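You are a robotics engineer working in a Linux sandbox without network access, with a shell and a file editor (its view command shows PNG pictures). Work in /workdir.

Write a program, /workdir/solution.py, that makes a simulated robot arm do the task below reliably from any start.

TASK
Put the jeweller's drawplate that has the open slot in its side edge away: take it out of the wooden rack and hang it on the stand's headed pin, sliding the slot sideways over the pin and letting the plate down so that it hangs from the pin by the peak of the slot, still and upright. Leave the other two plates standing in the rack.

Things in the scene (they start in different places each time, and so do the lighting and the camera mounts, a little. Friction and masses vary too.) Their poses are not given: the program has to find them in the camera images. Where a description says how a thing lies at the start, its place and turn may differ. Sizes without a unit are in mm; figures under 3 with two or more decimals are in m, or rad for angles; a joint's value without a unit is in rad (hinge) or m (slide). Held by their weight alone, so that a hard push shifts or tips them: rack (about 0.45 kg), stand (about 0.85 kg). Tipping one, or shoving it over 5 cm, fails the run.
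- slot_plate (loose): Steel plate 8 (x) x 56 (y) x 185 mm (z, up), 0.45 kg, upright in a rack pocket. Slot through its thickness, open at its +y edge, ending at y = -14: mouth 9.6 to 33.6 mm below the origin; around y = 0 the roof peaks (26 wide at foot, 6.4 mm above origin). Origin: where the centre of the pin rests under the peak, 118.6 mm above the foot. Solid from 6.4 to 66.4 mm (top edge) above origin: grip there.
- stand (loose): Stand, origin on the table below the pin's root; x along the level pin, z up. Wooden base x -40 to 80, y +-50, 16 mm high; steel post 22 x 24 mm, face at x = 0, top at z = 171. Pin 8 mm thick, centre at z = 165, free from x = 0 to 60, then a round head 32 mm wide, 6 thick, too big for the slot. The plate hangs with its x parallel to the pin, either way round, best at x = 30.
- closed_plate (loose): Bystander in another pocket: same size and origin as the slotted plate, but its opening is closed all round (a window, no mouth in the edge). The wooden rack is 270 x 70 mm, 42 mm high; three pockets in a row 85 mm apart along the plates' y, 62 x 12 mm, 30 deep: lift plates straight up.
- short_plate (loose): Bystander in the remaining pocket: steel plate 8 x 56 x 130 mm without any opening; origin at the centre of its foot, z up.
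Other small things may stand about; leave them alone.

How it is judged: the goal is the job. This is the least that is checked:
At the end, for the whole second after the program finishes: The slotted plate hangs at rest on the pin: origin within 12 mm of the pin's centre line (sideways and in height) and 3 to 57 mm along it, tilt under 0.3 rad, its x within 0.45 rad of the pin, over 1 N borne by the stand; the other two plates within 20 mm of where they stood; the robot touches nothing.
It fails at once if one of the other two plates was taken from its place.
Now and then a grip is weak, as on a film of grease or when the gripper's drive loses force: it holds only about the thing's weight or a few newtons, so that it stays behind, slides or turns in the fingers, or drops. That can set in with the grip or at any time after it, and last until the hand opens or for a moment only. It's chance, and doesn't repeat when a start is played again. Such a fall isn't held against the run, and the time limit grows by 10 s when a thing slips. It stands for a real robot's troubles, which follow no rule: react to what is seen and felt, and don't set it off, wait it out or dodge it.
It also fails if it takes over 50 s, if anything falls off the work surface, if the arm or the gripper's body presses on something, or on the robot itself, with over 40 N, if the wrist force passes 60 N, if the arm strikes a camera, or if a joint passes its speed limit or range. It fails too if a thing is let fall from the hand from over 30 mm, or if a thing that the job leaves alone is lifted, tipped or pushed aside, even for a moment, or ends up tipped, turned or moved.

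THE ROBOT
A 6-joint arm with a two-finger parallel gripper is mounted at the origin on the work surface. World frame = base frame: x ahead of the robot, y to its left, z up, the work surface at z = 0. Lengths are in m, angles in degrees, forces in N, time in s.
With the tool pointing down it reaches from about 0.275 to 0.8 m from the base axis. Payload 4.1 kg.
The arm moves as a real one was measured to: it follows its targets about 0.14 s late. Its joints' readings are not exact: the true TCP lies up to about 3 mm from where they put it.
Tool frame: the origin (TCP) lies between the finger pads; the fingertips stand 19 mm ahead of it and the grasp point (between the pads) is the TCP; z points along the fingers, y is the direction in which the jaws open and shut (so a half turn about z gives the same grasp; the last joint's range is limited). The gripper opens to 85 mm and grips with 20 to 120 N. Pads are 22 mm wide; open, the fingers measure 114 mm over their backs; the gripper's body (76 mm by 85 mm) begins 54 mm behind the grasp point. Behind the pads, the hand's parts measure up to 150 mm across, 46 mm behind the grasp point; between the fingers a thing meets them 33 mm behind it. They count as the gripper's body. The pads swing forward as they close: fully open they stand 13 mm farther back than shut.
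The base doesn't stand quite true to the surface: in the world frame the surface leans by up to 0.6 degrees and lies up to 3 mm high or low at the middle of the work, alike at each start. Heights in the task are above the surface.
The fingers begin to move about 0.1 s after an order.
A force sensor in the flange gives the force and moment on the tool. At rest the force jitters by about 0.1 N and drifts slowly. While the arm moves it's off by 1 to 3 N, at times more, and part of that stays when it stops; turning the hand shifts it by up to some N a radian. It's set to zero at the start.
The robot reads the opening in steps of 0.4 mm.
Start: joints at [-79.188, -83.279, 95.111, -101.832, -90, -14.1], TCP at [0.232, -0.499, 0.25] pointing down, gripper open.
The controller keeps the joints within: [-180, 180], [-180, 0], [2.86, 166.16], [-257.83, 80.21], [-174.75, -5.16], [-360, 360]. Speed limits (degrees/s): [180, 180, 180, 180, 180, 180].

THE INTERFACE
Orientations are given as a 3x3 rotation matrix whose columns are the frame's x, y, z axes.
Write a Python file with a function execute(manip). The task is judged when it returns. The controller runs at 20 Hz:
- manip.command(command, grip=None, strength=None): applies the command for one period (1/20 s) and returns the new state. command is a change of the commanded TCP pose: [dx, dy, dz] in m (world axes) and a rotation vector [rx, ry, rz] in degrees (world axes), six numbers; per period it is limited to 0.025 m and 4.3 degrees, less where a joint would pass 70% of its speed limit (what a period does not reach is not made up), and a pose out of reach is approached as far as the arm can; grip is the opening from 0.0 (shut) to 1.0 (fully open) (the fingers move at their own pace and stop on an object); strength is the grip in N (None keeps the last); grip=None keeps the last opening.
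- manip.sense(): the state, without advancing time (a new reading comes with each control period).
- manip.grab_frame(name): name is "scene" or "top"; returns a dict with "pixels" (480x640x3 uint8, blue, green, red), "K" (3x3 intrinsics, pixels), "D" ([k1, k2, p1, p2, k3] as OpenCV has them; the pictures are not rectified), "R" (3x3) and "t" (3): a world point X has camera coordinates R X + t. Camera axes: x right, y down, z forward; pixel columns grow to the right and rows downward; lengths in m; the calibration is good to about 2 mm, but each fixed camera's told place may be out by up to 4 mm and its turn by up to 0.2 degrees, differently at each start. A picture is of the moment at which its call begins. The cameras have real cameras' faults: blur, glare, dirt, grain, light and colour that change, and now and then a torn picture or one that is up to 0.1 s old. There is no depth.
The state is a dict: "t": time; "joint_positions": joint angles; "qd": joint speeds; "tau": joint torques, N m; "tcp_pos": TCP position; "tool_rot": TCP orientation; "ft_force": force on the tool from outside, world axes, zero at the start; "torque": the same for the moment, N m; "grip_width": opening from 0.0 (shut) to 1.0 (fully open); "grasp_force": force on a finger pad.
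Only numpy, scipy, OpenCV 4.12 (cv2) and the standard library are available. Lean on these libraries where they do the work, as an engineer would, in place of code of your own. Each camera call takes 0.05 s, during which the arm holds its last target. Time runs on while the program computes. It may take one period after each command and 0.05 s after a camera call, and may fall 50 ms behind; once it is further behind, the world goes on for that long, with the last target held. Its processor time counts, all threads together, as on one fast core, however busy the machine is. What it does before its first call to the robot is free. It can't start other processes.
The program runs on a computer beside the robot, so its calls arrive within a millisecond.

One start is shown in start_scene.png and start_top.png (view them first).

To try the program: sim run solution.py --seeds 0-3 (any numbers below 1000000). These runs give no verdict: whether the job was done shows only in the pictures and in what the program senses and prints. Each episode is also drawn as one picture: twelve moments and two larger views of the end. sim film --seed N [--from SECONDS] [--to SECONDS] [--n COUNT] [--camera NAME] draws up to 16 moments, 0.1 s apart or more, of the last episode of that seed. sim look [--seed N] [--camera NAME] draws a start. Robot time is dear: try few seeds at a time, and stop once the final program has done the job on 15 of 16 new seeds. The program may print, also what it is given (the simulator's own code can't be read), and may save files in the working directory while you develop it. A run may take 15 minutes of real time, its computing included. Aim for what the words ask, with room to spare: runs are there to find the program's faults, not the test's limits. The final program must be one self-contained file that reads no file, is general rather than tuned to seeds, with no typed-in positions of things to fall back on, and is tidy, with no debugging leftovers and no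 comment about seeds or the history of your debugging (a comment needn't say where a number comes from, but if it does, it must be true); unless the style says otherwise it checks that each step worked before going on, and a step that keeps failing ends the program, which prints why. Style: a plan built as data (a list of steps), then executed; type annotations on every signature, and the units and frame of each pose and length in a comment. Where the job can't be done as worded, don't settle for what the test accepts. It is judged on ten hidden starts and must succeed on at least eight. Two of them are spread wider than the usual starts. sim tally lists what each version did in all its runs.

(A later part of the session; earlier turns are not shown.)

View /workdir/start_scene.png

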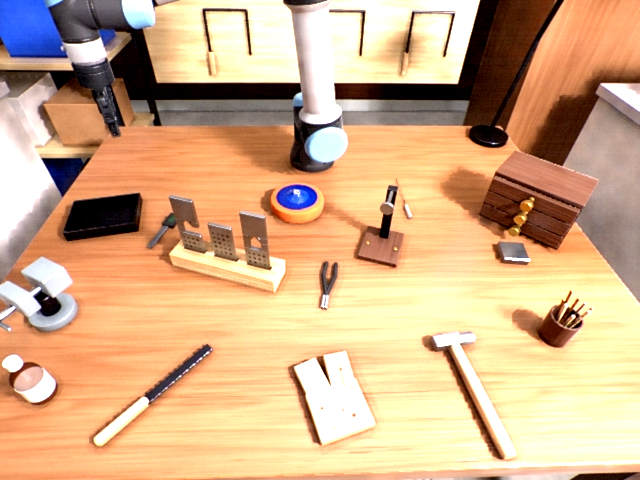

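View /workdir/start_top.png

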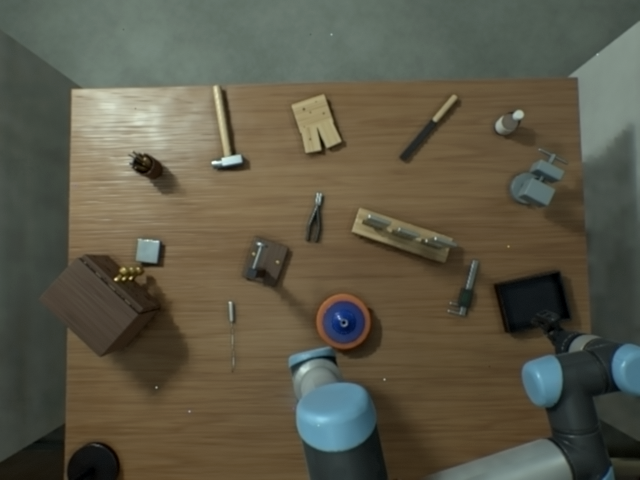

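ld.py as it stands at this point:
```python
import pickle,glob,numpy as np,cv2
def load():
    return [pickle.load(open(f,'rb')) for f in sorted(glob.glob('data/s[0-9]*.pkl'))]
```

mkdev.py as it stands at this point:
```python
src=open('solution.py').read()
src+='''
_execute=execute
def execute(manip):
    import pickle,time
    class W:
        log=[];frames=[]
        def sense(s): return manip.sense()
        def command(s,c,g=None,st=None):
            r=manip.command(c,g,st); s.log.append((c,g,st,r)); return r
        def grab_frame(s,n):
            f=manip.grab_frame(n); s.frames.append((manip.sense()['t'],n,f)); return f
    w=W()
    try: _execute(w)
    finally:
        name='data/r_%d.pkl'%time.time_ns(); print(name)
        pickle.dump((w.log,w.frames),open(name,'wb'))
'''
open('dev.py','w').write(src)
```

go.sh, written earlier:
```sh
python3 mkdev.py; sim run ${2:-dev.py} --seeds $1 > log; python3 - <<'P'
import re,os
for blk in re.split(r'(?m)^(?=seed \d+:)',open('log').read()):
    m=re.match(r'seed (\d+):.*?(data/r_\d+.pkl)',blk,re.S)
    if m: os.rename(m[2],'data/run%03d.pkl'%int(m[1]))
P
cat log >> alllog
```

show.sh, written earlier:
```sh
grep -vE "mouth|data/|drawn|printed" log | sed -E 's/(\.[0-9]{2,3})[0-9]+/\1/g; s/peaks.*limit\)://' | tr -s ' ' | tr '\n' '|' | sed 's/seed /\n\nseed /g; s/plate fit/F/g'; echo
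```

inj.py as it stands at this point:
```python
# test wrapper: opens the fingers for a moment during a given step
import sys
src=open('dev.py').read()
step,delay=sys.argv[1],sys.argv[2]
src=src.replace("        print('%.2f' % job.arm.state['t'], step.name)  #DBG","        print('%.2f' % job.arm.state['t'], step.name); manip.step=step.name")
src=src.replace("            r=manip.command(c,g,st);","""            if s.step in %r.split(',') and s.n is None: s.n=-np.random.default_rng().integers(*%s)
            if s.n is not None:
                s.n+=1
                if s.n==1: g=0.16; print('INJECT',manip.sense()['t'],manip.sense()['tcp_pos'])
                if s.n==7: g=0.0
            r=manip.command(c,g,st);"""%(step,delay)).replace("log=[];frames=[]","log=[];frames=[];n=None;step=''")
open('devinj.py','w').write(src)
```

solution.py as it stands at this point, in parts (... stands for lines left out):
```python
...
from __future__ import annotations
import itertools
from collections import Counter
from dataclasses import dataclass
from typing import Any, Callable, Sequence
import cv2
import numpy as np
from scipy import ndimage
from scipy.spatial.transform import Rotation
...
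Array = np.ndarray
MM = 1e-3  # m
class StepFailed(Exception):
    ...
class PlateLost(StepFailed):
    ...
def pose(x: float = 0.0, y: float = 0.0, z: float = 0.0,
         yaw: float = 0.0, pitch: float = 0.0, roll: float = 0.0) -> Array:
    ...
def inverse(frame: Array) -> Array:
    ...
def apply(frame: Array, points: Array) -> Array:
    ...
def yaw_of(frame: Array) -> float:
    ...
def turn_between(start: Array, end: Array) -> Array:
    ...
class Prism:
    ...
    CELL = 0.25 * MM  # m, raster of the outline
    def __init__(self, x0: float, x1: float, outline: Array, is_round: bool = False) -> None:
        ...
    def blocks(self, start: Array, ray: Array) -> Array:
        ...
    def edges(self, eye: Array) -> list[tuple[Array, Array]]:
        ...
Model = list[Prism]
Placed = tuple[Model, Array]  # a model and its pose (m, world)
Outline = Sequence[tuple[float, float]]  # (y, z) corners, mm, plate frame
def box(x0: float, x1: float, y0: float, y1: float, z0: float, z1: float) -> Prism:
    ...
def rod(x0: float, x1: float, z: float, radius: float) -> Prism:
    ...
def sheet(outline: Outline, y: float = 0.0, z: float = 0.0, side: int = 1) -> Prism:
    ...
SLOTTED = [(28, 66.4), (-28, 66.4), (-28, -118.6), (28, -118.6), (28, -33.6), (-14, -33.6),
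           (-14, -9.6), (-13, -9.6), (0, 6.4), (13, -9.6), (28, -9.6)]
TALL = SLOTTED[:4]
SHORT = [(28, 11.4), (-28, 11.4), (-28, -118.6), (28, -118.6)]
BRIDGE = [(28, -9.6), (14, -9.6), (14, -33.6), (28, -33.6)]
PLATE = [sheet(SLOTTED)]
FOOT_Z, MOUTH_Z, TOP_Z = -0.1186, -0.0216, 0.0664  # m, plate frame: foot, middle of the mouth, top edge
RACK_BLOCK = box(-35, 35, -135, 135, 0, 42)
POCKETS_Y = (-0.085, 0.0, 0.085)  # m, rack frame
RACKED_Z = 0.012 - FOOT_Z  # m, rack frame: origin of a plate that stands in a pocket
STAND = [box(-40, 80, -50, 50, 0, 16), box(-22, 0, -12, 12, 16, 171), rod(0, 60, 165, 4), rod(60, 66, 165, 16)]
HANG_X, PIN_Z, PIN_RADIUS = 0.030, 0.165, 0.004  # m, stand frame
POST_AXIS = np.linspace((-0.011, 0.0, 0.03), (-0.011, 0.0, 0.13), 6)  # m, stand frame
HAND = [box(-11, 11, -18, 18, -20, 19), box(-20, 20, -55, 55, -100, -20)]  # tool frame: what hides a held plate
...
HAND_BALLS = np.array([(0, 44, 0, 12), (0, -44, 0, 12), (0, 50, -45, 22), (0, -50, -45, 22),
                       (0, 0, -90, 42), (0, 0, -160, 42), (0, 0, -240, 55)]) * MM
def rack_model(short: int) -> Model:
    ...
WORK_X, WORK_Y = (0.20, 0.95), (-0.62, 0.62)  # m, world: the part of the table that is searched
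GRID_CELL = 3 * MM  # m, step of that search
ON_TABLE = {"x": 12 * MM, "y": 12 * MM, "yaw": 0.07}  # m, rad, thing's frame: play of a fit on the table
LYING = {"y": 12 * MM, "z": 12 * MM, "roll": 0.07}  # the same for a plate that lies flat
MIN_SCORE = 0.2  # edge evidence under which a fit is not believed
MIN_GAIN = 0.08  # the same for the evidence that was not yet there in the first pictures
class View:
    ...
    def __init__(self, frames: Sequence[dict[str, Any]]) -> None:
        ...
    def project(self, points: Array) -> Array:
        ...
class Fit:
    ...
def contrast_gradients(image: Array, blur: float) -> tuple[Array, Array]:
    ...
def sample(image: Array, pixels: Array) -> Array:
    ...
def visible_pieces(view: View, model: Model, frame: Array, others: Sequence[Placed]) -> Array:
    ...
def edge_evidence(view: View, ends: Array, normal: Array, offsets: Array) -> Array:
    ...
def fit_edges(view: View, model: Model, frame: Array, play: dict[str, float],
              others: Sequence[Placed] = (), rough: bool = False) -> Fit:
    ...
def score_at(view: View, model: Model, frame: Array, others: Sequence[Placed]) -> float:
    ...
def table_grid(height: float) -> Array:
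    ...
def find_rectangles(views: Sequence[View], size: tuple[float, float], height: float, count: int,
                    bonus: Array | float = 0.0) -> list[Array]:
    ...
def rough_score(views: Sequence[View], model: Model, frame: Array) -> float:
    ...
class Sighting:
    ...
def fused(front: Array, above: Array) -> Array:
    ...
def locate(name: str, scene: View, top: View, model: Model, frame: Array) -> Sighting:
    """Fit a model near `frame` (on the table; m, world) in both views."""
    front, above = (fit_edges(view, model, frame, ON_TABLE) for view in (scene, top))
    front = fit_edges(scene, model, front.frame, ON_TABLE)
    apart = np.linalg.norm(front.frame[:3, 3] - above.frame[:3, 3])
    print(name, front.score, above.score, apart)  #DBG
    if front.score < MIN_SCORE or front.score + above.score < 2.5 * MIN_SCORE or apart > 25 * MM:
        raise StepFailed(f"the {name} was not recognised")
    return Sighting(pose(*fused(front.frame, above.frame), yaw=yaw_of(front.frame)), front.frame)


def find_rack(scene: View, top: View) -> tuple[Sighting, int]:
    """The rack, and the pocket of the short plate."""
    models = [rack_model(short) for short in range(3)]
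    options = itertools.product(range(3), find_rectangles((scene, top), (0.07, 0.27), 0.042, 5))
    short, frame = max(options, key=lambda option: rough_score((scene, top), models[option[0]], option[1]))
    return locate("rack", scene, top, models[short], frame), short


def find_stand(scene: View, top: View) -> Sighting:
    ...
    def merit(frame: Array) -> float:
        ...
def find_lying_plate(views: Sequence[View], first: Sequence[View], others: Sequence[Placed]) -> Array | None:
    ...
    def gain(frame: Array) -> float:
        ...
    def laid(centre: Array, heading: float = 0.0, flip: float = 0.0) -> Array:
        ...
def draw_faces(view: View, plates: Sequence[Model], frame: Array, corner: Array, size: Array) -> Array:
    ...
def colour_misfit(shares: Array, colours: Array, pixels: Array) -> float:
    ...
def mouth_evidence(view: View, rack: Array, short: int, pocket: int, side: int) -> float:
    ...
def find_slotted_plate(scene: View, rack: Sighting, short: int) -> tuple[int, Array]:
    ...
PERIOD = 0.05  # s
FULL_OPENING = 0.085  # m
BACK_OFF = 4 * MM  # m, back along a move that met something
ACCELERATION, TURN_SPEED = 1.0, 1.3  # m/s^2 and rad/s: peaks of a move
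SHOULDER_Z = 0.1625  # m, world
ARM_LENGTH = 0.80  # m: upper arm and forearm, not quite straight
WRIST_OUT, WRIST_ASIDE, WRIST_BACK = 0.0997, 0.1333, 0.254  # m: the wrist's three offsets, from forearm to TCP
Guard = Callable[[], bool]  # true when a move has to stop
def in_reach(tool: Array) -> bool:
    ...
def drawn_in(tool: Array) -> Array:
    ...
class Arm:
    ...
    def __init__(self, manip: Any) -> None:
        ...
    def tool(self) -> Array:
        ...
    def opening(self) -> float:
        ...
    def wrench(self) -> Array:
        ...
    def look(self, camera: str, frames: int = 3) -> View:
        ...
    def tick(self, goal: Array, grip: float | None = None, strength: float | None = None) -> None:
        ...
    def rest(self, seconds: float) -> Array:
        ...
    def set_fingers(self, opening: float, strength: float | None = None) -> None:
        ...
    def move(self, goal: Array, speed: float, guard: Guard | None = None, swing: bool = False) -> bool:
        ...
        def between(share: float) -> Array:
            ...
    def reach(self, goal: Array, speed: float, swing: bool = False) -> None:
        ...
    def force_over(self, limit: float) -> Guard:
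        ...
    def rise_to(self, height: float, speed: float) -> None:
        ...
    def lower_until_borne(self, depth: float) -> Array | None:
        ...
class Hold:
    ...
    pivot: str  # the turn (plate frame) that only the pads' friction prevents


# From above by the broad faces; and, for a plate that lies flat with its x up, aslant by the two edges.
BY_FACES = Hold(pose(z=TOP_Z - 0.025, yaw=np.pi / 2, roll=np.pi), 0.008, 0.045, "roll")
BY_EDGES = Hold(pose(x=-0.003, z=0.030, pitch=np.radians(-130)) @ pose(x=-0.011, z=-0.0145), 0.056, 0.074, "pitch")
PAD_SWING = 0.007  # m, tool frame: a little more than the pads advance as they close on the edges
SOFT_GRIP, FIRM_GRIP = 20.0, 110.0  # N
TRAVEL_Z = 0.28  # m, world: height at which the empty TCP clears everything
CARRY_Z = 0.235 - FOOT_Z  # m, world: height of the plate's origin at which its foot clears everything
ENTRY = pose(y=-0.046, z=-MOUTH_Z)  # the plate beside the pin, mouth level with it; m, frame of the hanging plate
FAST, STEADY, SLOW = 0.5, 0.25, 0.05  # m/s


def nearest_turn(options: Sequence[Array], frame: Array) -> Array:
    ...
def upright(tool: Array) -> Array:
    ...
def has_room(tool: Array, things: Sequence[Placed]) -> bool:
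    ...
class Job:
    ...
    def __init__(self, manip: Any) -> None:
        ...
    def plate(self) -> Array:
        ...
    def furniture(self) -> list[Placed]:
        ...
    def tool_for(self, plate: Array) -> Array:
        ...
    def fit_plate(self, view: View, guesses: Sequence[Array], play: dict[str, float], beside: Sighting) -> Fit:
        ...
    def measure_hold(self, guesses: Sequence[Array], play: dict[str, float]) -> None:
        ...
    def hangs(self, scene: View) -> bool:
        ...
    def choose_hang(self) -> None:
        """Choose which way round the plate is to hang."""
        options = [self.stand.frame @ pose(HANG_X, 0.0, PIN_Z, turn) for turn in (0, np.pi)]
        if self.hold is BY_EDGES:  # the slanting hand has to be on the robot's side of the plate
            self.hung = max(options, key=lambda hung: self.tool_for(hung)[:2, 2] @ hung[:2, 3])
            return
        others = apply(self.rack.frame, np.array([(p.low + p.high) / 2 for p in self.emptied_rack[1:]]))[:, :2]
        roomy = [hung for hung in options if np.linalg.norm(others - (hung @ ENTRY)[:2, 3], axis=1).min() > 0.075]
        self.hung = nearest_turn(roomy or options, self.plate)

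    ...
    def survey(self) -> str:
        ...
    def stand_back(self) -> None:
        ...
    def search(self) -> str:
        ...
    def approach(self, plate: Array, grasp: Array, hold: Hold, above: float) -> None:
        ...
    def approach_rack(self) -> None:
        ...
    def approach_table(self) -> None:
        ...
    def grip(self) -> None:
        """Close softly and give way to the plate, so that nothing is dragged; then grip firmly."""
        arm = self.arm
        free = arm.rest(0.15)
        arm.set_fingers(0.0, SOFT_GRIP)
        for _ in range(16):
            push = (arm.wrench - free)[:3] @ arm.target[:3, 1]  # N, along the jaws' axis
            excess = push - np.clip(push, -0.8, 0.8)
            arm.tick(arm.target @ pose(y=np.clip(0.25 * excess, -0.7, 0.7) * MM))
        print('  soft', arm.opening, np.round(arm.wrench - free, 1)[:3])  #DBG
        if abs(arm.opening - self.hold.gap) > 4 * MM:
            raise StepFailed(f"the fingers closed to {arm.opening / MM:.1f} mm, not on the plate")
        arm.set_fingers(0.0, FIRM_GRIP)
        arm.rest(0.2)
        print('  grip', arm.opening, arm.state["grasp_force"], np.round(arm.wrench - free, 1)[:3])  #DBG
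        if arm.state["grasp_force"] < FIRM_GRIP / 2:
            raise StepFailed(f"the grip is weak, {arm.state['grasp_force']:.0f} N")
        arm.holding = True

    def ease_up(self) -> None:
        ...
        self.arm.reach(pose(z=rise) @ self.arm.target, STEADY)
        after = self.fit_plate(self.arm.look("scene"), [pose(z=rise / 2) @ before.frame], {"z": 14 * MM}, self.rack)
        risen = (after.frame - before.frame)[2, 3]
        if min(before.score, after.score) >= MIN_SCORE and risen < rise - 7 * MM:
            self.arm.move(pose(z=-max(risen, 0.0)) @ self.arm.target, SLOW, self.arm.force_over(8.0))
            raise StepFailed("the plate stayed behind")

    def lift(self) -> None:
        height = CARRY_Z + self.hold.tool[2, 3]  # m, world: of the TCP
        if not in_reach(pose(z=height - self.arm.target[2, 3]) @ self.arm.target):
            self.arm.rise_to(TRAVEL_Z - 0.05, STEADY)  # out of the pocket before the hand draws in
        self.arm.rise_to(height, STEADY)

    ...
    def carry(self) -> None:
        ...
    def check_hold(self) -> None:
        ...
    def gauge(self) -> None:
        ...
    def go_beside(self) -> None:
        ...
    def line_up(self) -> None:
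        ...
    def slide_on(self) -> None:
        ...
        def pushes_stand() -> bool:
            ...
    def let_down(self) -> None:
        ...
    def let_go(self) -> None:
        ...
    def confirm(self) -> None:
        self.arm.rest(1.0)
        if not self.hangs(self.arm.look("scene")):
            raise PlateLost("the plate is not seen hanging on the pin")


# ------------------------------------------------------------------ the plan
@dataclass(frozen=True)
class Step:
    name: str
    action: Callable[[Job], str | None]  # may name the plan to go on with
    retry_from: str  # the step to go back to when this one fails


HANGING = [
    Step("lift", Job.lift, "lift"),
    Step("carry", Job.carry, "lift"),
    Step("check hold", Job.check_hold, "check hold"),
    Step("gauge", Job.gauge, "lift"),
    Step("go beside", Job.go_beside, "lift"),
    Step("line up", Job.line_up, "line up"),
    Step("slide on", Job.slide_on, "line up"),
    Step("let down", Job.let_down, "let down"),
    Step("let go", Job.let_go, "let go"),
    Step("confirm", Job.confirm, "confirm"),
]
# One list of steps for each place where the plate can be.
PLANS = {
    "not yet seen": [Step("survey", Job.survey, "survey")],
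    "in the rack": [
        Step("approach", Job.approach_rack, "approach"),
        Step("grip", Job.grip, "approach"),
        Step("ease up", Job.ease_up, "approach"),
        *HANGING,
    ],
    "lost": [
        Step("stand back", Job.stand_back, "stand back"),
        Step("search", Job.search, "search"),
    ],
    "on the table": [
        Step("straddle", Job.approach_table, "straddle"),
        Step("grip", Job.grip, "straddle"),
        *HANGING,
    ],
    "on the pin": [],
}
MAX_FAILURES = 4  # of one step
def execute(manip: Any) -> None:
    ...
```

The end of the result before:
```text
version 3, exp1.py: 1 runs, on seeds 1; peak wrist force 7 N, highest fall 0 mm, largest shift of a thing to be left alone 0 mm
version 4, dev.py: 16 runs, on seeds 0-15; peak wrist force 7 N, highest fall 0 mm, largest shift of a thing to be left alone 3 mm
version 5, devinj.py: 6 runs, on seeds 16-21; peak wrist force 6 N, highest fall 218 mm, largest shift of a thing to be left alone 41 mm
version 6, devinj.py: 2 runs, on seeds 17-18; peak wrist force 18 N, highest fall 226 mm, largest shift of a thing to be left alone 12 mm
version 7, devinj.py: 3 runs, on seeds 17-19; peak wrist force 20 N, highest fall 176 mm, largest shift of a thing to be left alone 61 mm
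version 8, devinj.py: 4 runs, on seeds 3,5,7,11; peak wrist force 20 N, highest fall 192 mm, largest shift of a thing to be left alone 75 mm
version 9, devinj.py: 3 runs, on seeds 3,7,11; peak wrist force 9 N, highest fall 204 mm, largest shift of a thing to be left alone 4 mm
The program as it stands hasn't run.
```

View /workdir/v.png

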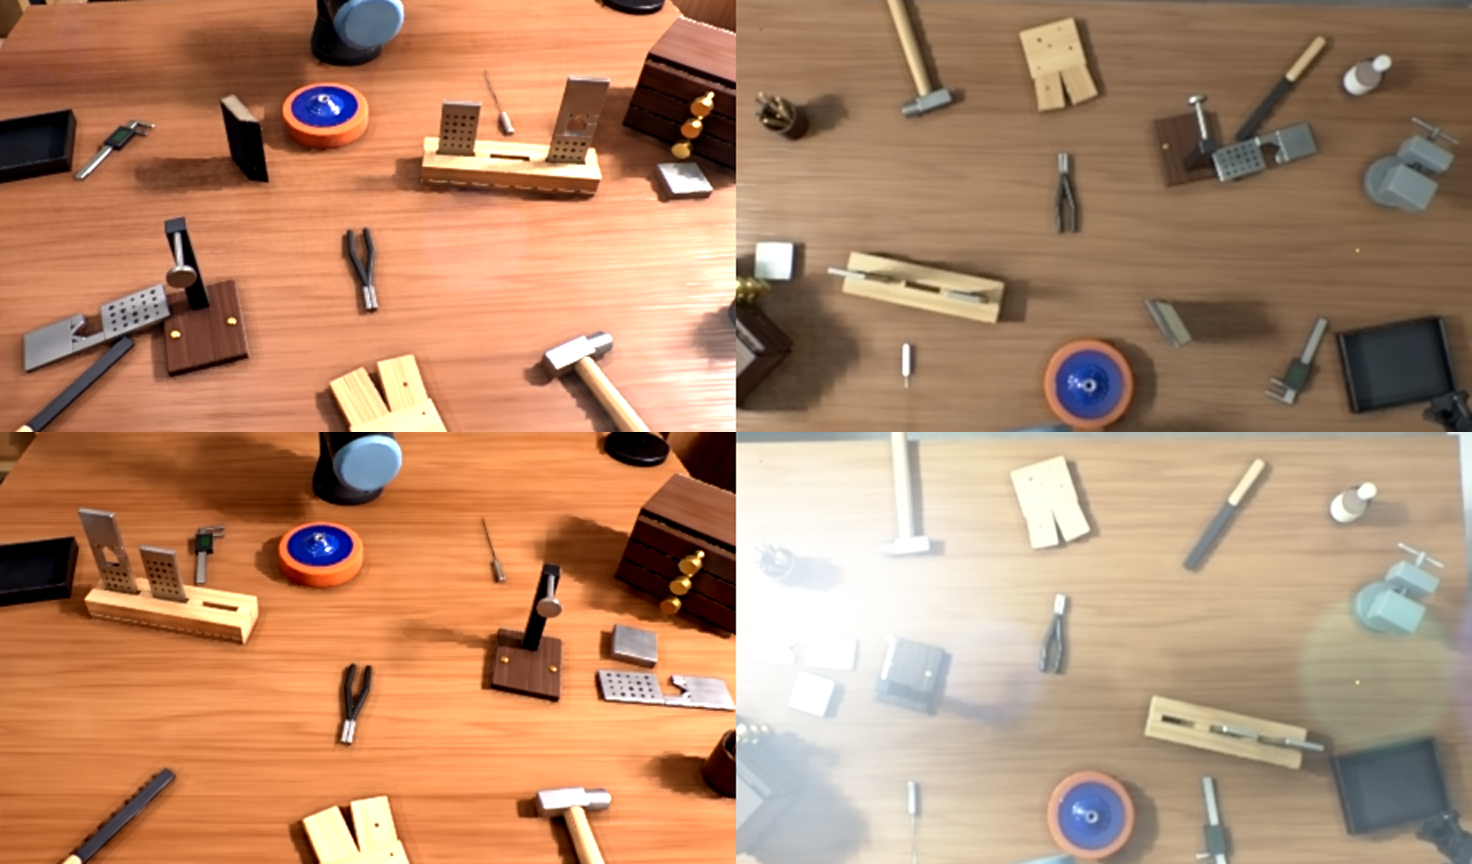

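```bash
cd /workdir; cat > t8.py <<'E'
from solution import *; import pickle,sys,io,contextlib
np.set_printoptions(precision=1,suppress=True)
for n in map(int,sys.argv[1:]):
    log,fr=pickle.load(open('data/run%03d.pkl'%n,'rb')); F=[f[2] for f in fr]
    old=View(F[:5]),View(F[5:10])
    with contextlib.redirect_stdout(io.StringIO()):
        rack,short=find_rack(*old); p,racked=find_slotted_plate(old[0],rack,short); st=find_stand(*old)
    m=rack_model(short); del m[1+p]; out=[]
    for model,f0,views in ((m,rack.seen,(F[10:13],F[-3:])),(STAND[:1],st.seen,(F[-3:],))):
      a=fit_edges(old[0],model,f0,dict(x=.005,y=.005,yaw=.03)).frame
      for v in views:
        b=fit_edges(View(v),model,a,dict(x=.005,y=.005,yaw=.03)).frame; d=inverse(a)@b; out.append(np.r_[d[:2,3]*1e3,np.degrees(yaw_of(d))])
    print(n,p,*out)
E
python3 t8.py 0 1 2 4 6 8 9 10 12 13 14 15
```

```text
0 0 [1.8 0.1 1.3] [-0.2 -0.1  0.5] [-0.3  0.9 -0.1]
1 1 [ 0.1  0.1 -0. ] [ 0.1  0.1 -0. ] [-0.3  0.  -0.6]
2 0 [-0.3  0.  -0. ] [-0.  -0.2  0.1] [-0.4  0.2 -0.3]
4 0 [-0.8  0.6 -0.9] [-0.5  0.2 -0.5] [ 0.4 -0.4  0.2]
6 0 [-0.2  0.2  0.2] [0.5 0.1 0. ] [-0.3  0.5 -0.5]
8 0 [-0.1  0.3 -0.4] [-0.3 -0.2 -0.4] [-0.4 -1.1 -0.2]
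9 0 [-0.2 -0.2 -0.1] [-0.3 -0.  -0.2] [ 0.4 -0.1  0.3]
10 0 [ 0.1 -0.3  0.2] [ 0.1 -0.3  0.2] [ 0.4  0.  -0.4]
12 0 [-1.2 -0.  -0.5] [ 0.5 -0.3 -0. ] [0.2 0.3 0.6]
13 1 [ 1.1 -1.   0.1] [ 0.4 -0.4  0.1] [-0.1  1.2 -0.4]
14 2 [ 0.1 -0.5  0.1] [-0.2 -0.4  0. ] [-0.4  0.2 -0.4]
15 0 [-0.4 -0.1 -0.2] [-0.2  0.3 -0.1] [-0.3  2.  -1.1]
```

```bash
cd /workdir; python3 - <<'E'
s=open('solution.py').read()
def rep(a,b):
    global s
    assert s.count(a)==1,a
    s=s.replace(a,b)
rep('''        free = arm.rest(0.15)
        arm.set_fingers(0.0, SOFT_GRIP)
        for _ in range(16):
            push = (arm.wrench - free)[:3] @ arm.target[:3, 1]  # N, along the jaws' axis
            excess = push - np.clip(push, -0.8, 0.8)
            arm.tick(arm.target @ pose(y=np.clip(0.25 * excess, -0.7, 0.7) * MM))
''','''        free = arm.rest(0.15)
        arm.set_fingers(self.hold.gap + 4 * MM, SOFT_GRIP)
        arm.rest(0.2)
        t0 = arm.target; L = []  #DBG
        for opening in np.r_[self.hold.gap + np.linspace(4 * MM, -2 * MM, 22), np.zeros(6)]:
            push = -(arm.wrench - free)[3:] @ arm.target[:3, 0] / FOOT_LEVER  # N, along the jaws' axis
            excess = push - np.clip(push, -0.25, 0.25)
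            arm.tick(arm.target @ pose(y=np.clip(0.6 * excess, -0.7, 0.7) * MM), opening / FULL_OPENING)
            L.append('%.1f/%.1f/%.1f' % (arm.opening * 1e3, push, (inverse(t0) @ arm.target)[1, 3] * 1e3))  #DBG
        print('  ', *L[::2])  #DBG
''')
rep("SOFT_GRIP, FIRM_GRIP =","FOOT_LEVER = 0.3  # m, from the force sensor to the foot of a plate held from above\nSOFT_GRIP, FIRM_GRIP =")
rep('''    def lift(self)''','''    def ease_off_table(self) -> None:
        self.arm.move(pose(z=0.01) @ self.arm.target, SLOW)

    def lift(self)''')
rep('''        Step("grip", Job.grip, "straddle"),
''','''        Step("grip", Job.grip, "straddle"),
        Step("ease up", Job.ease_off_table, "straddle"),
''')
open('solution.py','w').write(s)
E
bash go.sh 0,7,19,27; bash show.sh; sim tally | tail -2;  python3 t8.py 0 7 19 27
```

```text


seed 0: ran (25.2 s, 3.05 s of it while the program computed)| {'wrist_N': 6.08, 'joint_speed': 0.43}| 0.00 survey| rack 0.360 0.442 0.013| stand 0.341 0.311 0.013| 0.00 approach| 6.07 grip| 16.8/-0.0/0.0 11.9/-0.0/0.0 11.5/-0.0/0.0 10.8/-0.0/0.0 10.1/-0.0/0.0 9.8/0.0/0.0 9.1/-0.1/0.0 8.7/0.0/0.0 8.0/-0.0/0.0 7.7/-0.8/-0.4 7.7/-0.3/-0.6 7.7/0.7/-0.4 7.7/0.7/0.4 7.7/-0.5/0.2| soft 0.007 [ 1.4 -0.4 -0.7]| grip 0.006 108.514 [-0.6 0.1 3. ]| 8.12 ease up| F 0.37/0.40 [ 0.4 -0.8 0. ] [0. 0. 0.]| F 0.38/0.25 [0. 0. 9.3] [0. 0. 0.]| 8.87 lift| 10.57 carry| 12.67 check hold| F 0.34/0.05 [0. 4.5 2.7] [0.3 0. 0. ]| 12.67 gauge| touch 2.061| F 0.30/0.05 [-0.8 0.3 0. ] [0.7 0. 0. ]| 15.70 go beside| 17.68 line up| F 0.30/0.08 [ 0. -1.9 -1.3] [-0.6 0. 0. ]| 17.68 slide on| slide moment 0.076| 19.73 let down| seat True 0.028| 21.27 let go| 22.68 confirm| F 0.32/0.06 [0.1 0.5 0. ] [-0.3 0. -0. ]| The plate hangs on the pin.|

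seed 7: ran (27.75 s, 3.5 s of it while the program computed)| {'wrist_N': 5.91, 'joint_speed': 0.41}| 0.00 survey| rack 0.425 0.445 0.002| stand 0.419 0.322 0.004| 0.00 approach| 8.52 grip| 16.8/0.0/0.0 11.9/-0.1/0.0 11.5/0.0/0.0 10.8/-0.0/0.0 10.1/0.1/0.0 9.8/0.0/0.0 9.1/0.0/0.0 8.7/0.3/0.0 8.0/-0.1/-0.4 7.7/-2.5/-1.8 7.7/-1.1/-3.0 7.7/2.4/-1.9 7.7/1.8/-0.5 7.7/-1.2/-0.8| soft 0.007 [ 1.6 0.4 -2.9]| grip 0.006 107.993 [-0.6 0.8 2.1]| 10.57 ease up| F 0.44/0.44 [-6.5 -0.1 0. ] [-0. 0. 0.]| F 0.46/0.31 [0. 0. 9.4] [-0. 0. 0.]| 11.32 lift| 13.02 carry| 15.02 check hold| F 0.48/0.04 [ 0. -0.3 -0.8] [0.1 0. 0. ]| 15.02 gauge| touch 1.775| F 0.50/0.07 [-1.8 0. 0. ] [-0. -0. -0.]| 18.04 go beside| 19.94 line up| F 0.42/0.04 [ 0. -0. -1.6] [ 0.3 -0. 0. ]| 19.94 slide on| slide moment 0.058| 21.99 let down| seat True -1.851| 23.74 let go| 25.14 confirm| F 0.43/0.04 [ 0.3 0.8 -0. ] [-0.7 -0. 0. ]| The plate hangs on the pin.|

seed 19: ran (27.06 s, 4.31 s of it while the program computed)| {'wrist_N': 5.87, 'joint_speed': 0.43}| 0.00 survey| rack 0.467 0.413 0.006| stand 0.441 0.312 0.009| 0.00 approach| 8.41 grip| 16.8/-0.0/0.0 11.9/-0.0/0.0 11.5/-0.0/0.0 10.8/-0.0/0.0 10.1/-0.0/0.0 9.8/-0.0/0.0 9.1/-0.0/0.0 8.7/-0.0/0.0 8.0/-0.3/-0.0 7.7/-0.3/-0.3 7.7/0.3/-0.3 7.7/0.4/-0.1 7.7/0.2/-0.0 7.7/-0.1/-0.0| soft 0.007 [0.5 0.1 0.2]| grip 0.006 107.942 [ 0.5 -0.1 2.3]| 10.46 ease up| F 0.43/0.46 [-4.8 1.6 -0. ] [-0. -0. -0.]| F 0.45/0.34 [ 0. -0. 7.5] [-0. -0. -0.]| 11.21 lift| 12.91 carry| 14.46 check hold| F 0.43/0.04 [ 0. 1.6 -3. ] [-0.9 -0. 0. ]| 14.46 gauge| touch 0.906| F 0.46/0.03 [-1.4 -2. 0. ] [0.7 0. 0. ]| 17.52 go beside| 19.43 line up| F 0.40/0.05 [ 0. -0.2 -1. ] [-0.2 -0. -0. ]| 19.43 slide on| slide moment 0.043| 21.48 let down| seat True 0.095| 23.03 let go| 24.43 confirm| F 0.41/0.09 [ 1.4 -0.7 0. ] [-0.3 -0. 0. ]| The plate hangs on the pin.|

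seed 27: ran (28.65 s, 4.75 s of it while the program computed)| {'wrist_N': 5.68, 'joint_speed': 0.42}| 0.00 survey| rack 0.359 0.403 0.002| stand 0.371 0.291 0.005| 0.00 approach| 9.70 grip| 16.8/-0.0/0.0 11.9/-0.0/0.0 11.5/0.0/0.0 10.8/0.0/0.0 10.1/0.0/0.0 9.8/0.0/0.0 9.1/0.1/0.0 8.7/-0.0/0.0 8.0/1.4/0.7 7.7/2.3/1.9 7.7/0.0/2.6 7.7/-1.2/1.3 7.7/-0.4/0.8 7.7/1.9/1.9| soft 0.007 [-0.9 0.3 -0. ]| grip 0.006 108.023 [ 1.1 -0. -0.2]| 11.75 ease up| F 0.36/0.43 [ 1.2 0.4 -0. ] [ 0. 0. -0.]| F 0.39/0.30 [0. 0. 9.3] [ 0. 0. -0.]| 12.50 lift| 14.20 carry| 15.90 check hold| F 0.37/0.05 [-0. -0.5 -2.3] [-0.2 -0. -0. ]| 15.90 gauge| touch -0.495| F 0.33/0.06 [ 1. 0.5 -0. ] [0.4 0. 0. ]| 19.15 go beside| 21.05 line up| F 0.33/0.05 [ 0. 0.4 -1.3] [-0.4 -0. 0. ]| 21.05 slide on| slide moment 0.043| 23.10 let down| seat True -0.895| 24.75 let go| 26.15 confirm| F 0.33/0.13 [ 2.1 0.3 -0. ] [0.6 0. 0. ]| The plate hangs on the pin.|4 run|
version 10, dev.py: 4 runs, on seeds 0,7,19,27; peak wrist force 6 N, highest fall 0 mm, largest shift of a thing to be left alone 0 mm
The program as it stands hasn't run.
0 0 [ 0.5 -0.1  0.5] [-0.2 -0.1  0.5] [-0.3  0.7 -0.3]
7 1 [ 0.3 -0.2 -0.1] [-0.1 -0.1 -0.3] [-0.3 -0.2  0. ]
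19 2 [-0.7  0.1  0. ] [-0.6  0.2  0.1] [ 0.3 -0.8 -0.1]
27 2 [ 0.1 -0.3 -0.1] [ 0.9 -0.3 -0.3] [-0.7 -4.2 -0.4]
```

```bash
cd /workdir; python3 - <<'E'
s=open('solution.py').read()
def rep(a,b):
    global s
    assert s.count(a)==1,a
    s=s.replace(a,b)
rep("np.linspace(4 * MM, -2 * MM, 22)","np.linspace(2.5 * MM, -1.5 * MM, 22)")
rep("self.hold.gap + 4 * MM, SOFT_GRIP","self.hold.gap + 2.5 * MM, SOFT_GRIP")
rep("np.clip(0.6 * excess, -0.7, 0.7)","np.clip(0.25 * excess, -0.7, 0.7)")
rep('''    if front.score < MIN_SCORE or front.score + above.score < 2.5 * MIN_SCORE or apart > 25 * MM:
        raise StepFailed(f"the {name} was not recognised")
''','''    confirmed = above.score >= MIN_SCORE and apart <= 22 * MM
    if front.score < (1.0 if confirmed else 1.5) * MIN_SCORE:
        raise StepFailed(f"the {name} was not recognised")
    if not confirmed:  # glare may blind the top camera
        above = front
''')
open('solution.py','w').write(s)
E
cat > t9.py <<'E'
from ld import *; from solution import *; import io,contextlib,sys
rng=np.random.default_rng(0)
def mirror(f):
    K=f['K'].copy();K[0,2]=639-K[0,2];D=np.array(f['D'],float);D[3]*=-1;A=np.diag([-1.,1,1]);B=np.diag([1.,-1,1])
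    return dict(pixels=f['pixels'][:,::-1],K=K,D=D,R=A@f['R']@B,t=A@f['t'])
def run(S,T):
    with contextlib.redirect_stdout(io.StringIO()):
        try:
            s,t=View(S),View(T); r,sh=find_rack(s,t); p,pl=find_slotted_plate(s,r,sh); st=find_stand(s,t)
            return r.frame@pl,st.frame
        except StepFailed as e: return str(e)
mode=sys.argv[1];bad=0
for i,c in enumerate(load()):
    S,T=c['scene'],c['top']; ref=run(S,T)
    if mode=='mirror':
        o=run([mirror(f) for f in S],[mirror(f) for f in T]); M=np.diag([1.,-1,1,1])
        if not isinstance(o,str): o=[M@a for a in o]
    if mode=='blind': o=run(S,[dict(f,pixels=(250+rng.normal(0,2,f['pixels'].shape)).clip(0,255).astype(np.uint8)) for f in T])
    if mode=='noise': o=run(*[[dict(f,pixels=(cv2.GaussianBlur(f['pixels'],(0,0),1.0)*.6+30+rng.normal(0,12,f['pixels'].shape)).clip(0,255).astype(np.uint8)) for f in X] for X in (S,T)])
    if isinstance(o,str): print(mode,i,o);bad+=1;continue
    e=[np.linalg.norm((a-b)[:3,3])*1e3 for a,b in zip(ref,o)]
    if max(e)>12 or ref[0][:3,1]@o[0][:3,1]<.99 or ref[1][:3,0]@o[1][:3,0]<.99: print(mode,i,e);bad+=1
print(mode,'bad',bad)
E
export OMP_NUM_THREADS=1; for m in mirror blind noise; do python3 t9.py $m & done; wait
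```

```text
blind 5 the rack was not recognised
blind 7 the rack was not recognised
blind 8 the rack was not recognised
blind 12 the rack was not recognised
blind 15 the rack was not recognised
blind 19 the rack was not recognised
blind 24 the rack was not recognised
blind 26 the rack was not recognised
blind 27 the rack was not recognised
blind bad 9
mirror bad 0
noise 0 the stand was not recognised
noise 1 the stand was not recognised
noise 3 the stand was not recognised
noise 4 the rack was not recognised
noise 5 the stand was not recognised
noise 6 the stand was not recognised
noise 7 the stand was not recognised
noise 10 the stand was not recognised
noise 12 the stand was not recognised
noise 13 the stand was not recognised
noise 14 the stand was not recognised
noise 15 the stand was not recognised
noise 16 the stand was not recognised
noise 17 the stand was not recognised
noise 18 the stand was not recognised
noise 20 the stand was not recognised
noise 21 the rack was not recognised
noise 22 the stand was not recognised
noise 23 the rack was not recognised
noise 25 the stand was not recognised
noise 27 the stand was not recognised
noise bad 21
```

```bash
cd /workdir; python3 - <<'E'
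s=open('t9.py').read()
s=s.replace("mode=sys.argv[1]","import solution; solution.MIN_SCORE=float(sys.argv[2])\nmode=sys.argv[1]").replace("with contextlib.redirect_stdout(io.StringIO()):","global buf; buf=io.StringIO()\n    with contextlib.redirect_stdout(buf):")
s=s.replace("    if isinstance(o,str): print(mode,i,o)","    print(mode,i,[[round(float(x),3) for x in l.split()[1:]] for l in buf.getvalue().splitlines() if l[:4] in('rack','stan')])\n    if isinstance(o,str): print(mode,i,o)")
open('t9.py','w').write(s)
E
export OMP_NUM_THREADS=1; python3 t9.py noise 0.05 > o1 & python3 t9.py blind 0.15 >o2; wait; cat o1 o2
```

```text
noise 0 [[0.28, 0.268, 0.014], [0.264, 0.166, 0.012]]
noise 1 [[0.293, 0.284, 0.007], [0.281, 0.133, 0.008]]
noise 2 [[0.236, 0.215, 0.008], [0.321, 0.177, 0.007]]
noise 3 [[0.287, 0.318, 0.0], [0.264, 0.144, 0.002]]
noise 4 [[0.296, 0.198, 0.004], [0.321, 0.17, 0.005]]
noise 5 [[0.273, 0.261, 0.007], [0.255, 0.164, 0.005]]
noise 6 [[0.252, 0.267, 0.001], [0.275, 0.151, 0.003]]
noise 7 [[0.324, 0.306, 0.002], [0.296, 0.184, 0.005]]
noise 8 [[0.289, 0.236, 0.001], [0.305, 0.132, 0.004]]
noise 9 [[0.338, 0.274, 0.011], [0.316, 0.193, 0.004]]
noise 10 [[0.271, 0.239, 0.004], [0.283, 0.199, 0.01]]
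noise 11 [[0.283, 0.26, 0.003], [0.306, 0.12, 0.009]]
noise 12 [[0.247, 0.269, 0.002], [0.252, 0.166, 0.012]]
noise 13 [[0.235, 0.236, 0.007], [0.293, 0.124, 0.005]]
noise 14 [[0.265, 0.252, 0.003], [0.271, 0.159, 0.002]]
noise 15 [[0.257, 0.21, 0.004], [0.275, 0.178, 0.007]]
noise 16 [[0.233, 0.245, 0.005], [0.247, 0.148, 0.01]]
noise 17 [[0.281, 0.247, 0.008], [0.266, 0.13, 0.011]]
noise 18 [[0.353, 0.245, 0.001], [0.259, 0.184, 0.009]]
noise 19 [[0.367, 0.232, 0.006], [0.343, 0.144, 0.011]]
noise 20 [[0.294, 0.234, 0.002], [0.271, 0.135, 0.002]]
noise 21 [[0.225, 0.18, 0.011], [0.258, 0.162, 0.011]]
noise 22 [[0.281, 0.262, 0.007], [0.283, 0.118, 0.012]]
noise 23 [[0.27, 0.19, 0.008], [0.303, 0.144, 0.005]]
noise 24 [[0.318, 0.255, 0.004], [0.302, 0.163, 0.004]]
noise 25 [[0.249, 0.239, 0.003], [0.254, 0.14, 0.007]]
noise 26 [[0.285, 0.211, 0.006], [0.319, 0.169, 0.014]]
noise 27 [[0.29, 0.234, 0.003], [0.28, 0.132, 0.008]]
noise bad 0
blind 0 [[0.36, 0.049, 0.022], [0.34, 0.059, 0.017]]
blind 1 [[0.4, 0.055, 0.01], [0.411, 0.052, 0.011]]
blind 2 [[0.327, 0.055, 0.005], [0.409, 0.058, 0.012]]
blind 3 [[0.371, 0.053, 0.012], [0.366, 0.05, 0.01]]
blind 4 [[0.383, 0.057, 0.019], [0.405, 0.056, 0.005]]
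blind 5 [[0.21, 0.053, 0.022]]
blind 5 the rack was not recognised
blind 6 [[0.348, 0.055, 0.015], [0.369, 0.055, 0.011]]
blind 7 [[0.036, 0.051, 0.014]]
blind 7 the rack was not recognised
blind 8 [[0.023, 0.053, 0.036]]
blind 8 the rack was not recognised
blind 9 [[0.461, 0.053, 0.021], [0.41, 0.059, 0.014]]
blind 10 [[0.366, 0.055, 0.013], [0.371, 0.055, 0.011]]
blind 11 [[0.395, 0.052, 0.012], [0.4, 0.052, 0.01]]
blind 12 [[0.208, 0.051, 0.019]]
blind 12 the rack was not recognised
blind 13 [[0.322, 0.053, 0.022], [0.4, 0.056, 0.013]]
blind 14 [[0.353, 0.056, 0.016], [0.353, 0.051, 0.023]]
blind 15 [[0.264, 0.059, 0.031], [0.386, 0.051, 0.004]]
blind 16 [[0.345, 0.05, 0.008], [0.392, 0.05, 0.014]]
blind 17 [[0.374, 0.055, 0.009], [0.344, 0.057, 0.015]]
blind 18 [[0.468, 0.059, 0.009], [0.377, 0.05, 0.015]]
blind 19 [[0.268, 0.058, 0.039]]
blind 19 the slotted plate could not be told from the closed one
blind 20 [[0.381, 0.057, 0.015], [0.392, 0.057, 0.011]]
blind 21 [[0.37, 0.054, 0.029], [0.359, 0.051, 0.01]]
blind 22 [[0.384, 0.051, 0.02], [0.379, 0.059, 0.004]]
blind 23 [[0.37, 0.052, 0.025], [0.389, 0.059, 0.006]]
blind 24 [[0.132, 0.053, 0.012]]
blind 24 the rack was not recognised
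blind 25 [[0.359, 0.055, 0.001], [0.37, 0.053, 0.013]]
blind 26 [[0.195, 0.051, 0.017]]
blind 26 the rack was not recognised
blind 27 [[0.162, 0.051, 0.017]]
blind 27 the rack was not recognised
blind bad 8
```

```bash
cd /workdir; python3 - <<'E'
s=open('solution.py').read()
def rep(a,b):
    global s
    assert s.count(a)==1,a
    s=s.replace(a,b)
rep("confirmed = above.score >= MIN_SCORE and apart <= 22 * MM","confirmed = above.score >= MIN_SCORE / 2 and apart <= 22 * MM")
rep("(1.0 if confirmed else 1.5)","(1.0 if confirmed else 1.4)")
rep('''    options = itertools.product(range(3), find_rectangles((scene, top), (0.07, 0.27), 0.042, 5))
''','''    places = find_rectangles((scene, top), (0.07, 0.27), 0.042, 5) + find_rectangles((scene,), (0.07, 0.27), 0.0, 3)
    options = itertools.product(range(3), places)
''')
open('solution.py','w').write(s)
E
export OMP_NUM_THREADS=1; for m in mirror blind noise; do python3 t9.py $m 0.2 | grep -v '\[\[' & done; wait
```

```bash
cd /workdir; python3 mkdev.py
# a: lost in the pocket; b: brief loosening mid-air; c: lost with the pin in the slot; d: forced half turn
python3 inj.py "ease up" "(2,4)"; sed -i 's/if s.n==7: g=0.0/if s.n==16: g=0.0/' devinj.py; bash go.sh 23 devinj.py; bash show.sh
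python3 inj.py "carry" "(8,9)"; sed -i 's/if s.n==7: g=0.0/if s.n==2: g=0.0/; s/g=0.16/g=0.1/' devinj.py; bash go.sh 24 devinj.py; bash show.sh
python3 inj.py "let down" "(1,2)"; bash go.sh 25 devinj.py; bash show.sh
sed 's/self.hung = nearest_turn(roomy or options, self.plate)/self.hung = nearest_turn(options, self.plate @ pose(yaw=np.pi))/' dev.py > devinj.py; bash go.sh 22 devinj.py; bash show.sh; sim tally | tail -5
```

```text
mirror bad 0
noise bad 0
blind 7 the rack was not recognised
blind 8 the rack was not recognised
blind 24 the rack was not recognised
blind bad 3
```

```text


seed 23: ran (31.1 s, 4.5 s of it while the program computed)| {'wrist_N': 6.89, 'joint_speed': 0.61}| 0.00 survey| rack 0.367 0.364 0.007| stand 0.389 0.282 0.003| 0.00 approach| 7.47 grip| 16.8/0.0/0.0 10.5/-0.0/0.0 10.1/0.0/0.0 9.8/-0.0/0.0 9.4/0.0/0.0 9.1/-0.0/0.0 8.7/0.0/0.0 8.4/-0.1/0.0 8.0/-1.1/-0.3 7.7/-0.9/-0.5 7.7/0.1/-0.6 7.7/0.7/-0.4 7.7/0.5/-0.3 7.7/0.1/-0.2| soft 0.007 [-0.2 0.4 -0.1]| grip 0.006 107.990 [-0. 0. 1.2]| 9.53 ease up| F 0.30/0.30 [0. 0.3 0. ] [0. 0. 0.]| INJECT 9.82 [ 0.582 -0.294 0.172]| F 0.28/0.29 [-0. 0. -6.2] [0. 0. 0.]| Step 'ease up' failed: the plate stayed behind.| 10.93 approach| 11.93 grip| 16.8/0.0/0.0 10.5/0.0/0.0 10.1/-0.0/0.0 9.8/0.0/0.0 9.4/-0.0/0.1 9.1/0.0/0.1 8.7/0.0/0.1 8.4/0.0/0.1 8.0/-0.0/0.1 7.7/-0.8/-0.2 7.7/-0.3/-0.3 7.7/0.2/-0.3 7.7/0.4/-0.2 7.7/0.3/-0.2| soft 0.007 [ 0. -0.4 -0.1]| grip 0.006 108.438 [-0.1 -0.4 0.8]| 13.97 ease up| F 0.30/0.30 [0. 0.3 0. ] [-0. -0. -0.]| F 0.31/0.21 [ 0. -0. 9.3] [-0. -0. -0.]| 14.72 lift| 16.43 carry| 18.27 check hold| F 0.53/0.04 [0. 2.6 4.2] [-0.1 0. 0. ]| 18.27 gauge| touch 2.985| F 0.52/0.06 [-4.4 0.5 -0. ] [ 0. -0. -0.]| 21.26 go beside| 23.26 line up| F 0.45/0.10 [-0. 0. -2.] [0.3 0. 0. ]| 23.26 slide on| slide moment 0.062| 25.37 let down| seat True -2.211| 27.17 let go| 28.57 confirm| F 0.44/0.04 [ 0.7 -0.2 -0. ] [0.6 0. 0. ]| The plate hangs on the pin.|1 run|


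seed 24: ran (25.67 s, 2.77 s of it while the program computed)| {'wrist_N': 5.82, 'joint_speed': 0.45}| 0.00 survey| rack 0.416 0.421 0.004| stand 0.393 0.306 0.005| 0.00 approach| 7.24 grip| 16.8/0.0/0.0 10.5/1.7/-0.3 10.1/-0.0/-0.6 9.8/-0.1/-0.6 9.4/0.0/-0.6 9.1/-0.2/-0.6 8.7/-1.1/-0.9 8.4/-1.6/-1.4 8.0/-2.7/-2.5 7.7/-3.2/-3.9 7.7/-1.3/-4.8 7.7/1.9/-4.4 7.7/1.6/-3.7 7.7/0.5/-3.4| soft 0.007 [ 0.9 0.1 -0.6]| grip 0.006 108.117 [1.1 0.5 0.6]| 9.29 ease up| F 0.44/0.46 [-4. 1.2 0. ] [-0. -0. -0.]| F 0.43/0.27 [ 0. -0. 9.6] [-0. -0. -0.]| 10.04 lift| 11.74 carry| INJECT 12.141 [0.537 0.201 0.394]| 13.44 check hold| F 0.42/0.05 [ 0. 5.8 -5.8] [-0.1 -0. 0. ]| 13.44 gauge| touch 2.106| F 0.38/0.06 [-3.8 -3.1 0. ] [ 0.4 0. -0. ]| 16.40 go beside| 18.30 line up| F 0.40/0.03 [-0. -0.4 -0.1] [-0.5 -0. 0. ]| 18.30 slide on| slide moment 0.040| 20.36 let down| seat True 1.691| 21.76 let go| 23.16 confirm| F 0.35/0.16 [ 0.5 3.1 -0. ] [1.4 0. 0. ]| The plate hangs on the pin.|1 run|


seed 25: ran (25.57 s, 3.88 s of it while the program computed)| {'wrist_N': 6.03, 'joint_speed': 0.59}| 0.00 survey| rack 0.359 0.417 0.003| stand 0.368 0.269 0.004| 0.00 approach| 6.80 grip| 16.8/0.0/0.0 10.5/0.0/0.0 10.1/0.0/0.0 9.8/0.0/0.0 9.4/-0.3/-0.0 9.1/-0.0/-0.0 8.7/0.0/-0.0 8.4/-0.2/-0.0 8.0/-0.5/-0.2 7.7/-0.5/-0.3 7.7/0.0/-0.3 7.7/0.3/-0.3 7.7/0.3/-0.3 7.7/0.3/-0.3| soft 0.007 [-0. 0.6 0.3]| grip 0.006 108.256 [ 0.4 -0.3 1.7]| 8.85 ease up| F 0.23/0.23 [-4.8 -4.8 -0. ] [-0. -0. 0.]| F 0.27/0.19 [-0. -0. 8.2] [-0. -0. 0.]| 9.60 lift| 11.30 carry| 13.45 check hold| F 0.34/0.03 [ 0. -4.4 1.1] [ 0.1 -0. -0. ]| 13.45 gauge| touch -0.024| F 0.35/0.04 [-1.6 0.3 0. ] [ 0.1 -0. 0. ]| 16.71 go beside| 18.61 line up| F 0.33/0.03 [ 0. -1. -0.2] [0.6 0. 0. ]| 18.61 slide on| slide moment 0.081| 20.66 let down| INJECT 20.708 [0.407 0.287 0.226]| seat True 21.476| F 0.31/0.12 [ 0. -1.4 -17. ] [0. 0. 0.]| 21.51 let go| 23.06 confirm| F 0.35/0.09 [ 0.7 -1. -0. ] [-1. 0. -0.]| The plate hangs on the pin.|1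 run|


seed 22: ran (29.77 s, 4.67 s of it while the program computed)| {'wrist_N': 6.94, 'joint_speed': 0.36}| 0.00 survey| rack 0.383 0.419 0.006| stand 0.373 0.215 0.004| 0.00 approach| 9.22 grip| 16.8/-0.1/0.0 10.5/-0.0/0.0 10.1/-0.1/0.0 9.8/0.0/0.0 9.4/0.0/0.0 9.1/-0.1/0.0 8.7/0.2/0.0 8.4/-1.4/-0.4 8.0/-1.1/-0.7 7.7/-2.4/-1.6 7.7/-0.8/-2.3 7.7/1.7/-1.8 7.7/1.9/-1.0 7.7/0.4/-0.7| soft 0.007 [ 0.8 -0.1 -1.2]| grip 0.006 107.802 [ 0.6 -0.2 0.9]| 11.27 ease up| F 0.23/0.26 [-1.9 1.6 0. ] [-0. -0. -0.]| F 0.25/0.18 [ 0. -0. 9.3] [-0. -0. -0.]| 12.02 lift| 13.72 carry| 17.47 check hold| F 0.38/0.05 [ 0. -2.6 1.3] [-0.6 -0. 0. ]| 17.47 gauge| touch 2.323| F 0.32/0.09 [3.4 1.2 0. ] [0.1 0. 0. ]| 20.43 go beside| 22.32 line up| F 0.29/0.07 [-0. -0.2 1.1] [-0. 0. -0.]| 22.32 slide on| slide moment 0.044| 24.38 let down| seat True 1.004| 25.82 let go| 27.23 confirm| F 0.38/0.04 [1.1 1. 0. ] [1.1 0. 0. ]| The plate hangs on the pin.|1 run|
version 11, devinj.py: 1 runs, on seeds 23; peak wrist force 7 N, highest fall 1 mm, largest shift of a thing to be left alone 0 mm
version 12, devinj.py: 1 runs, on seeds 24; peak wrist force 6 N, highest fall 0 mm, largest shift of a thing to be left alone 0 mm
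version 13, devinj.py: 1 runs, on seeds 25; peak wrist force 6 N, highest fall 8 mm, largest shift of a thing to be left alone 0 mm
version 14, devinj.py: 1 runs, on seeds 22; peak wrist force 7 N, highest fall 0 mm, largest shift of a thing to be left alone 0 mm
The program as it stands hasn't run.
```

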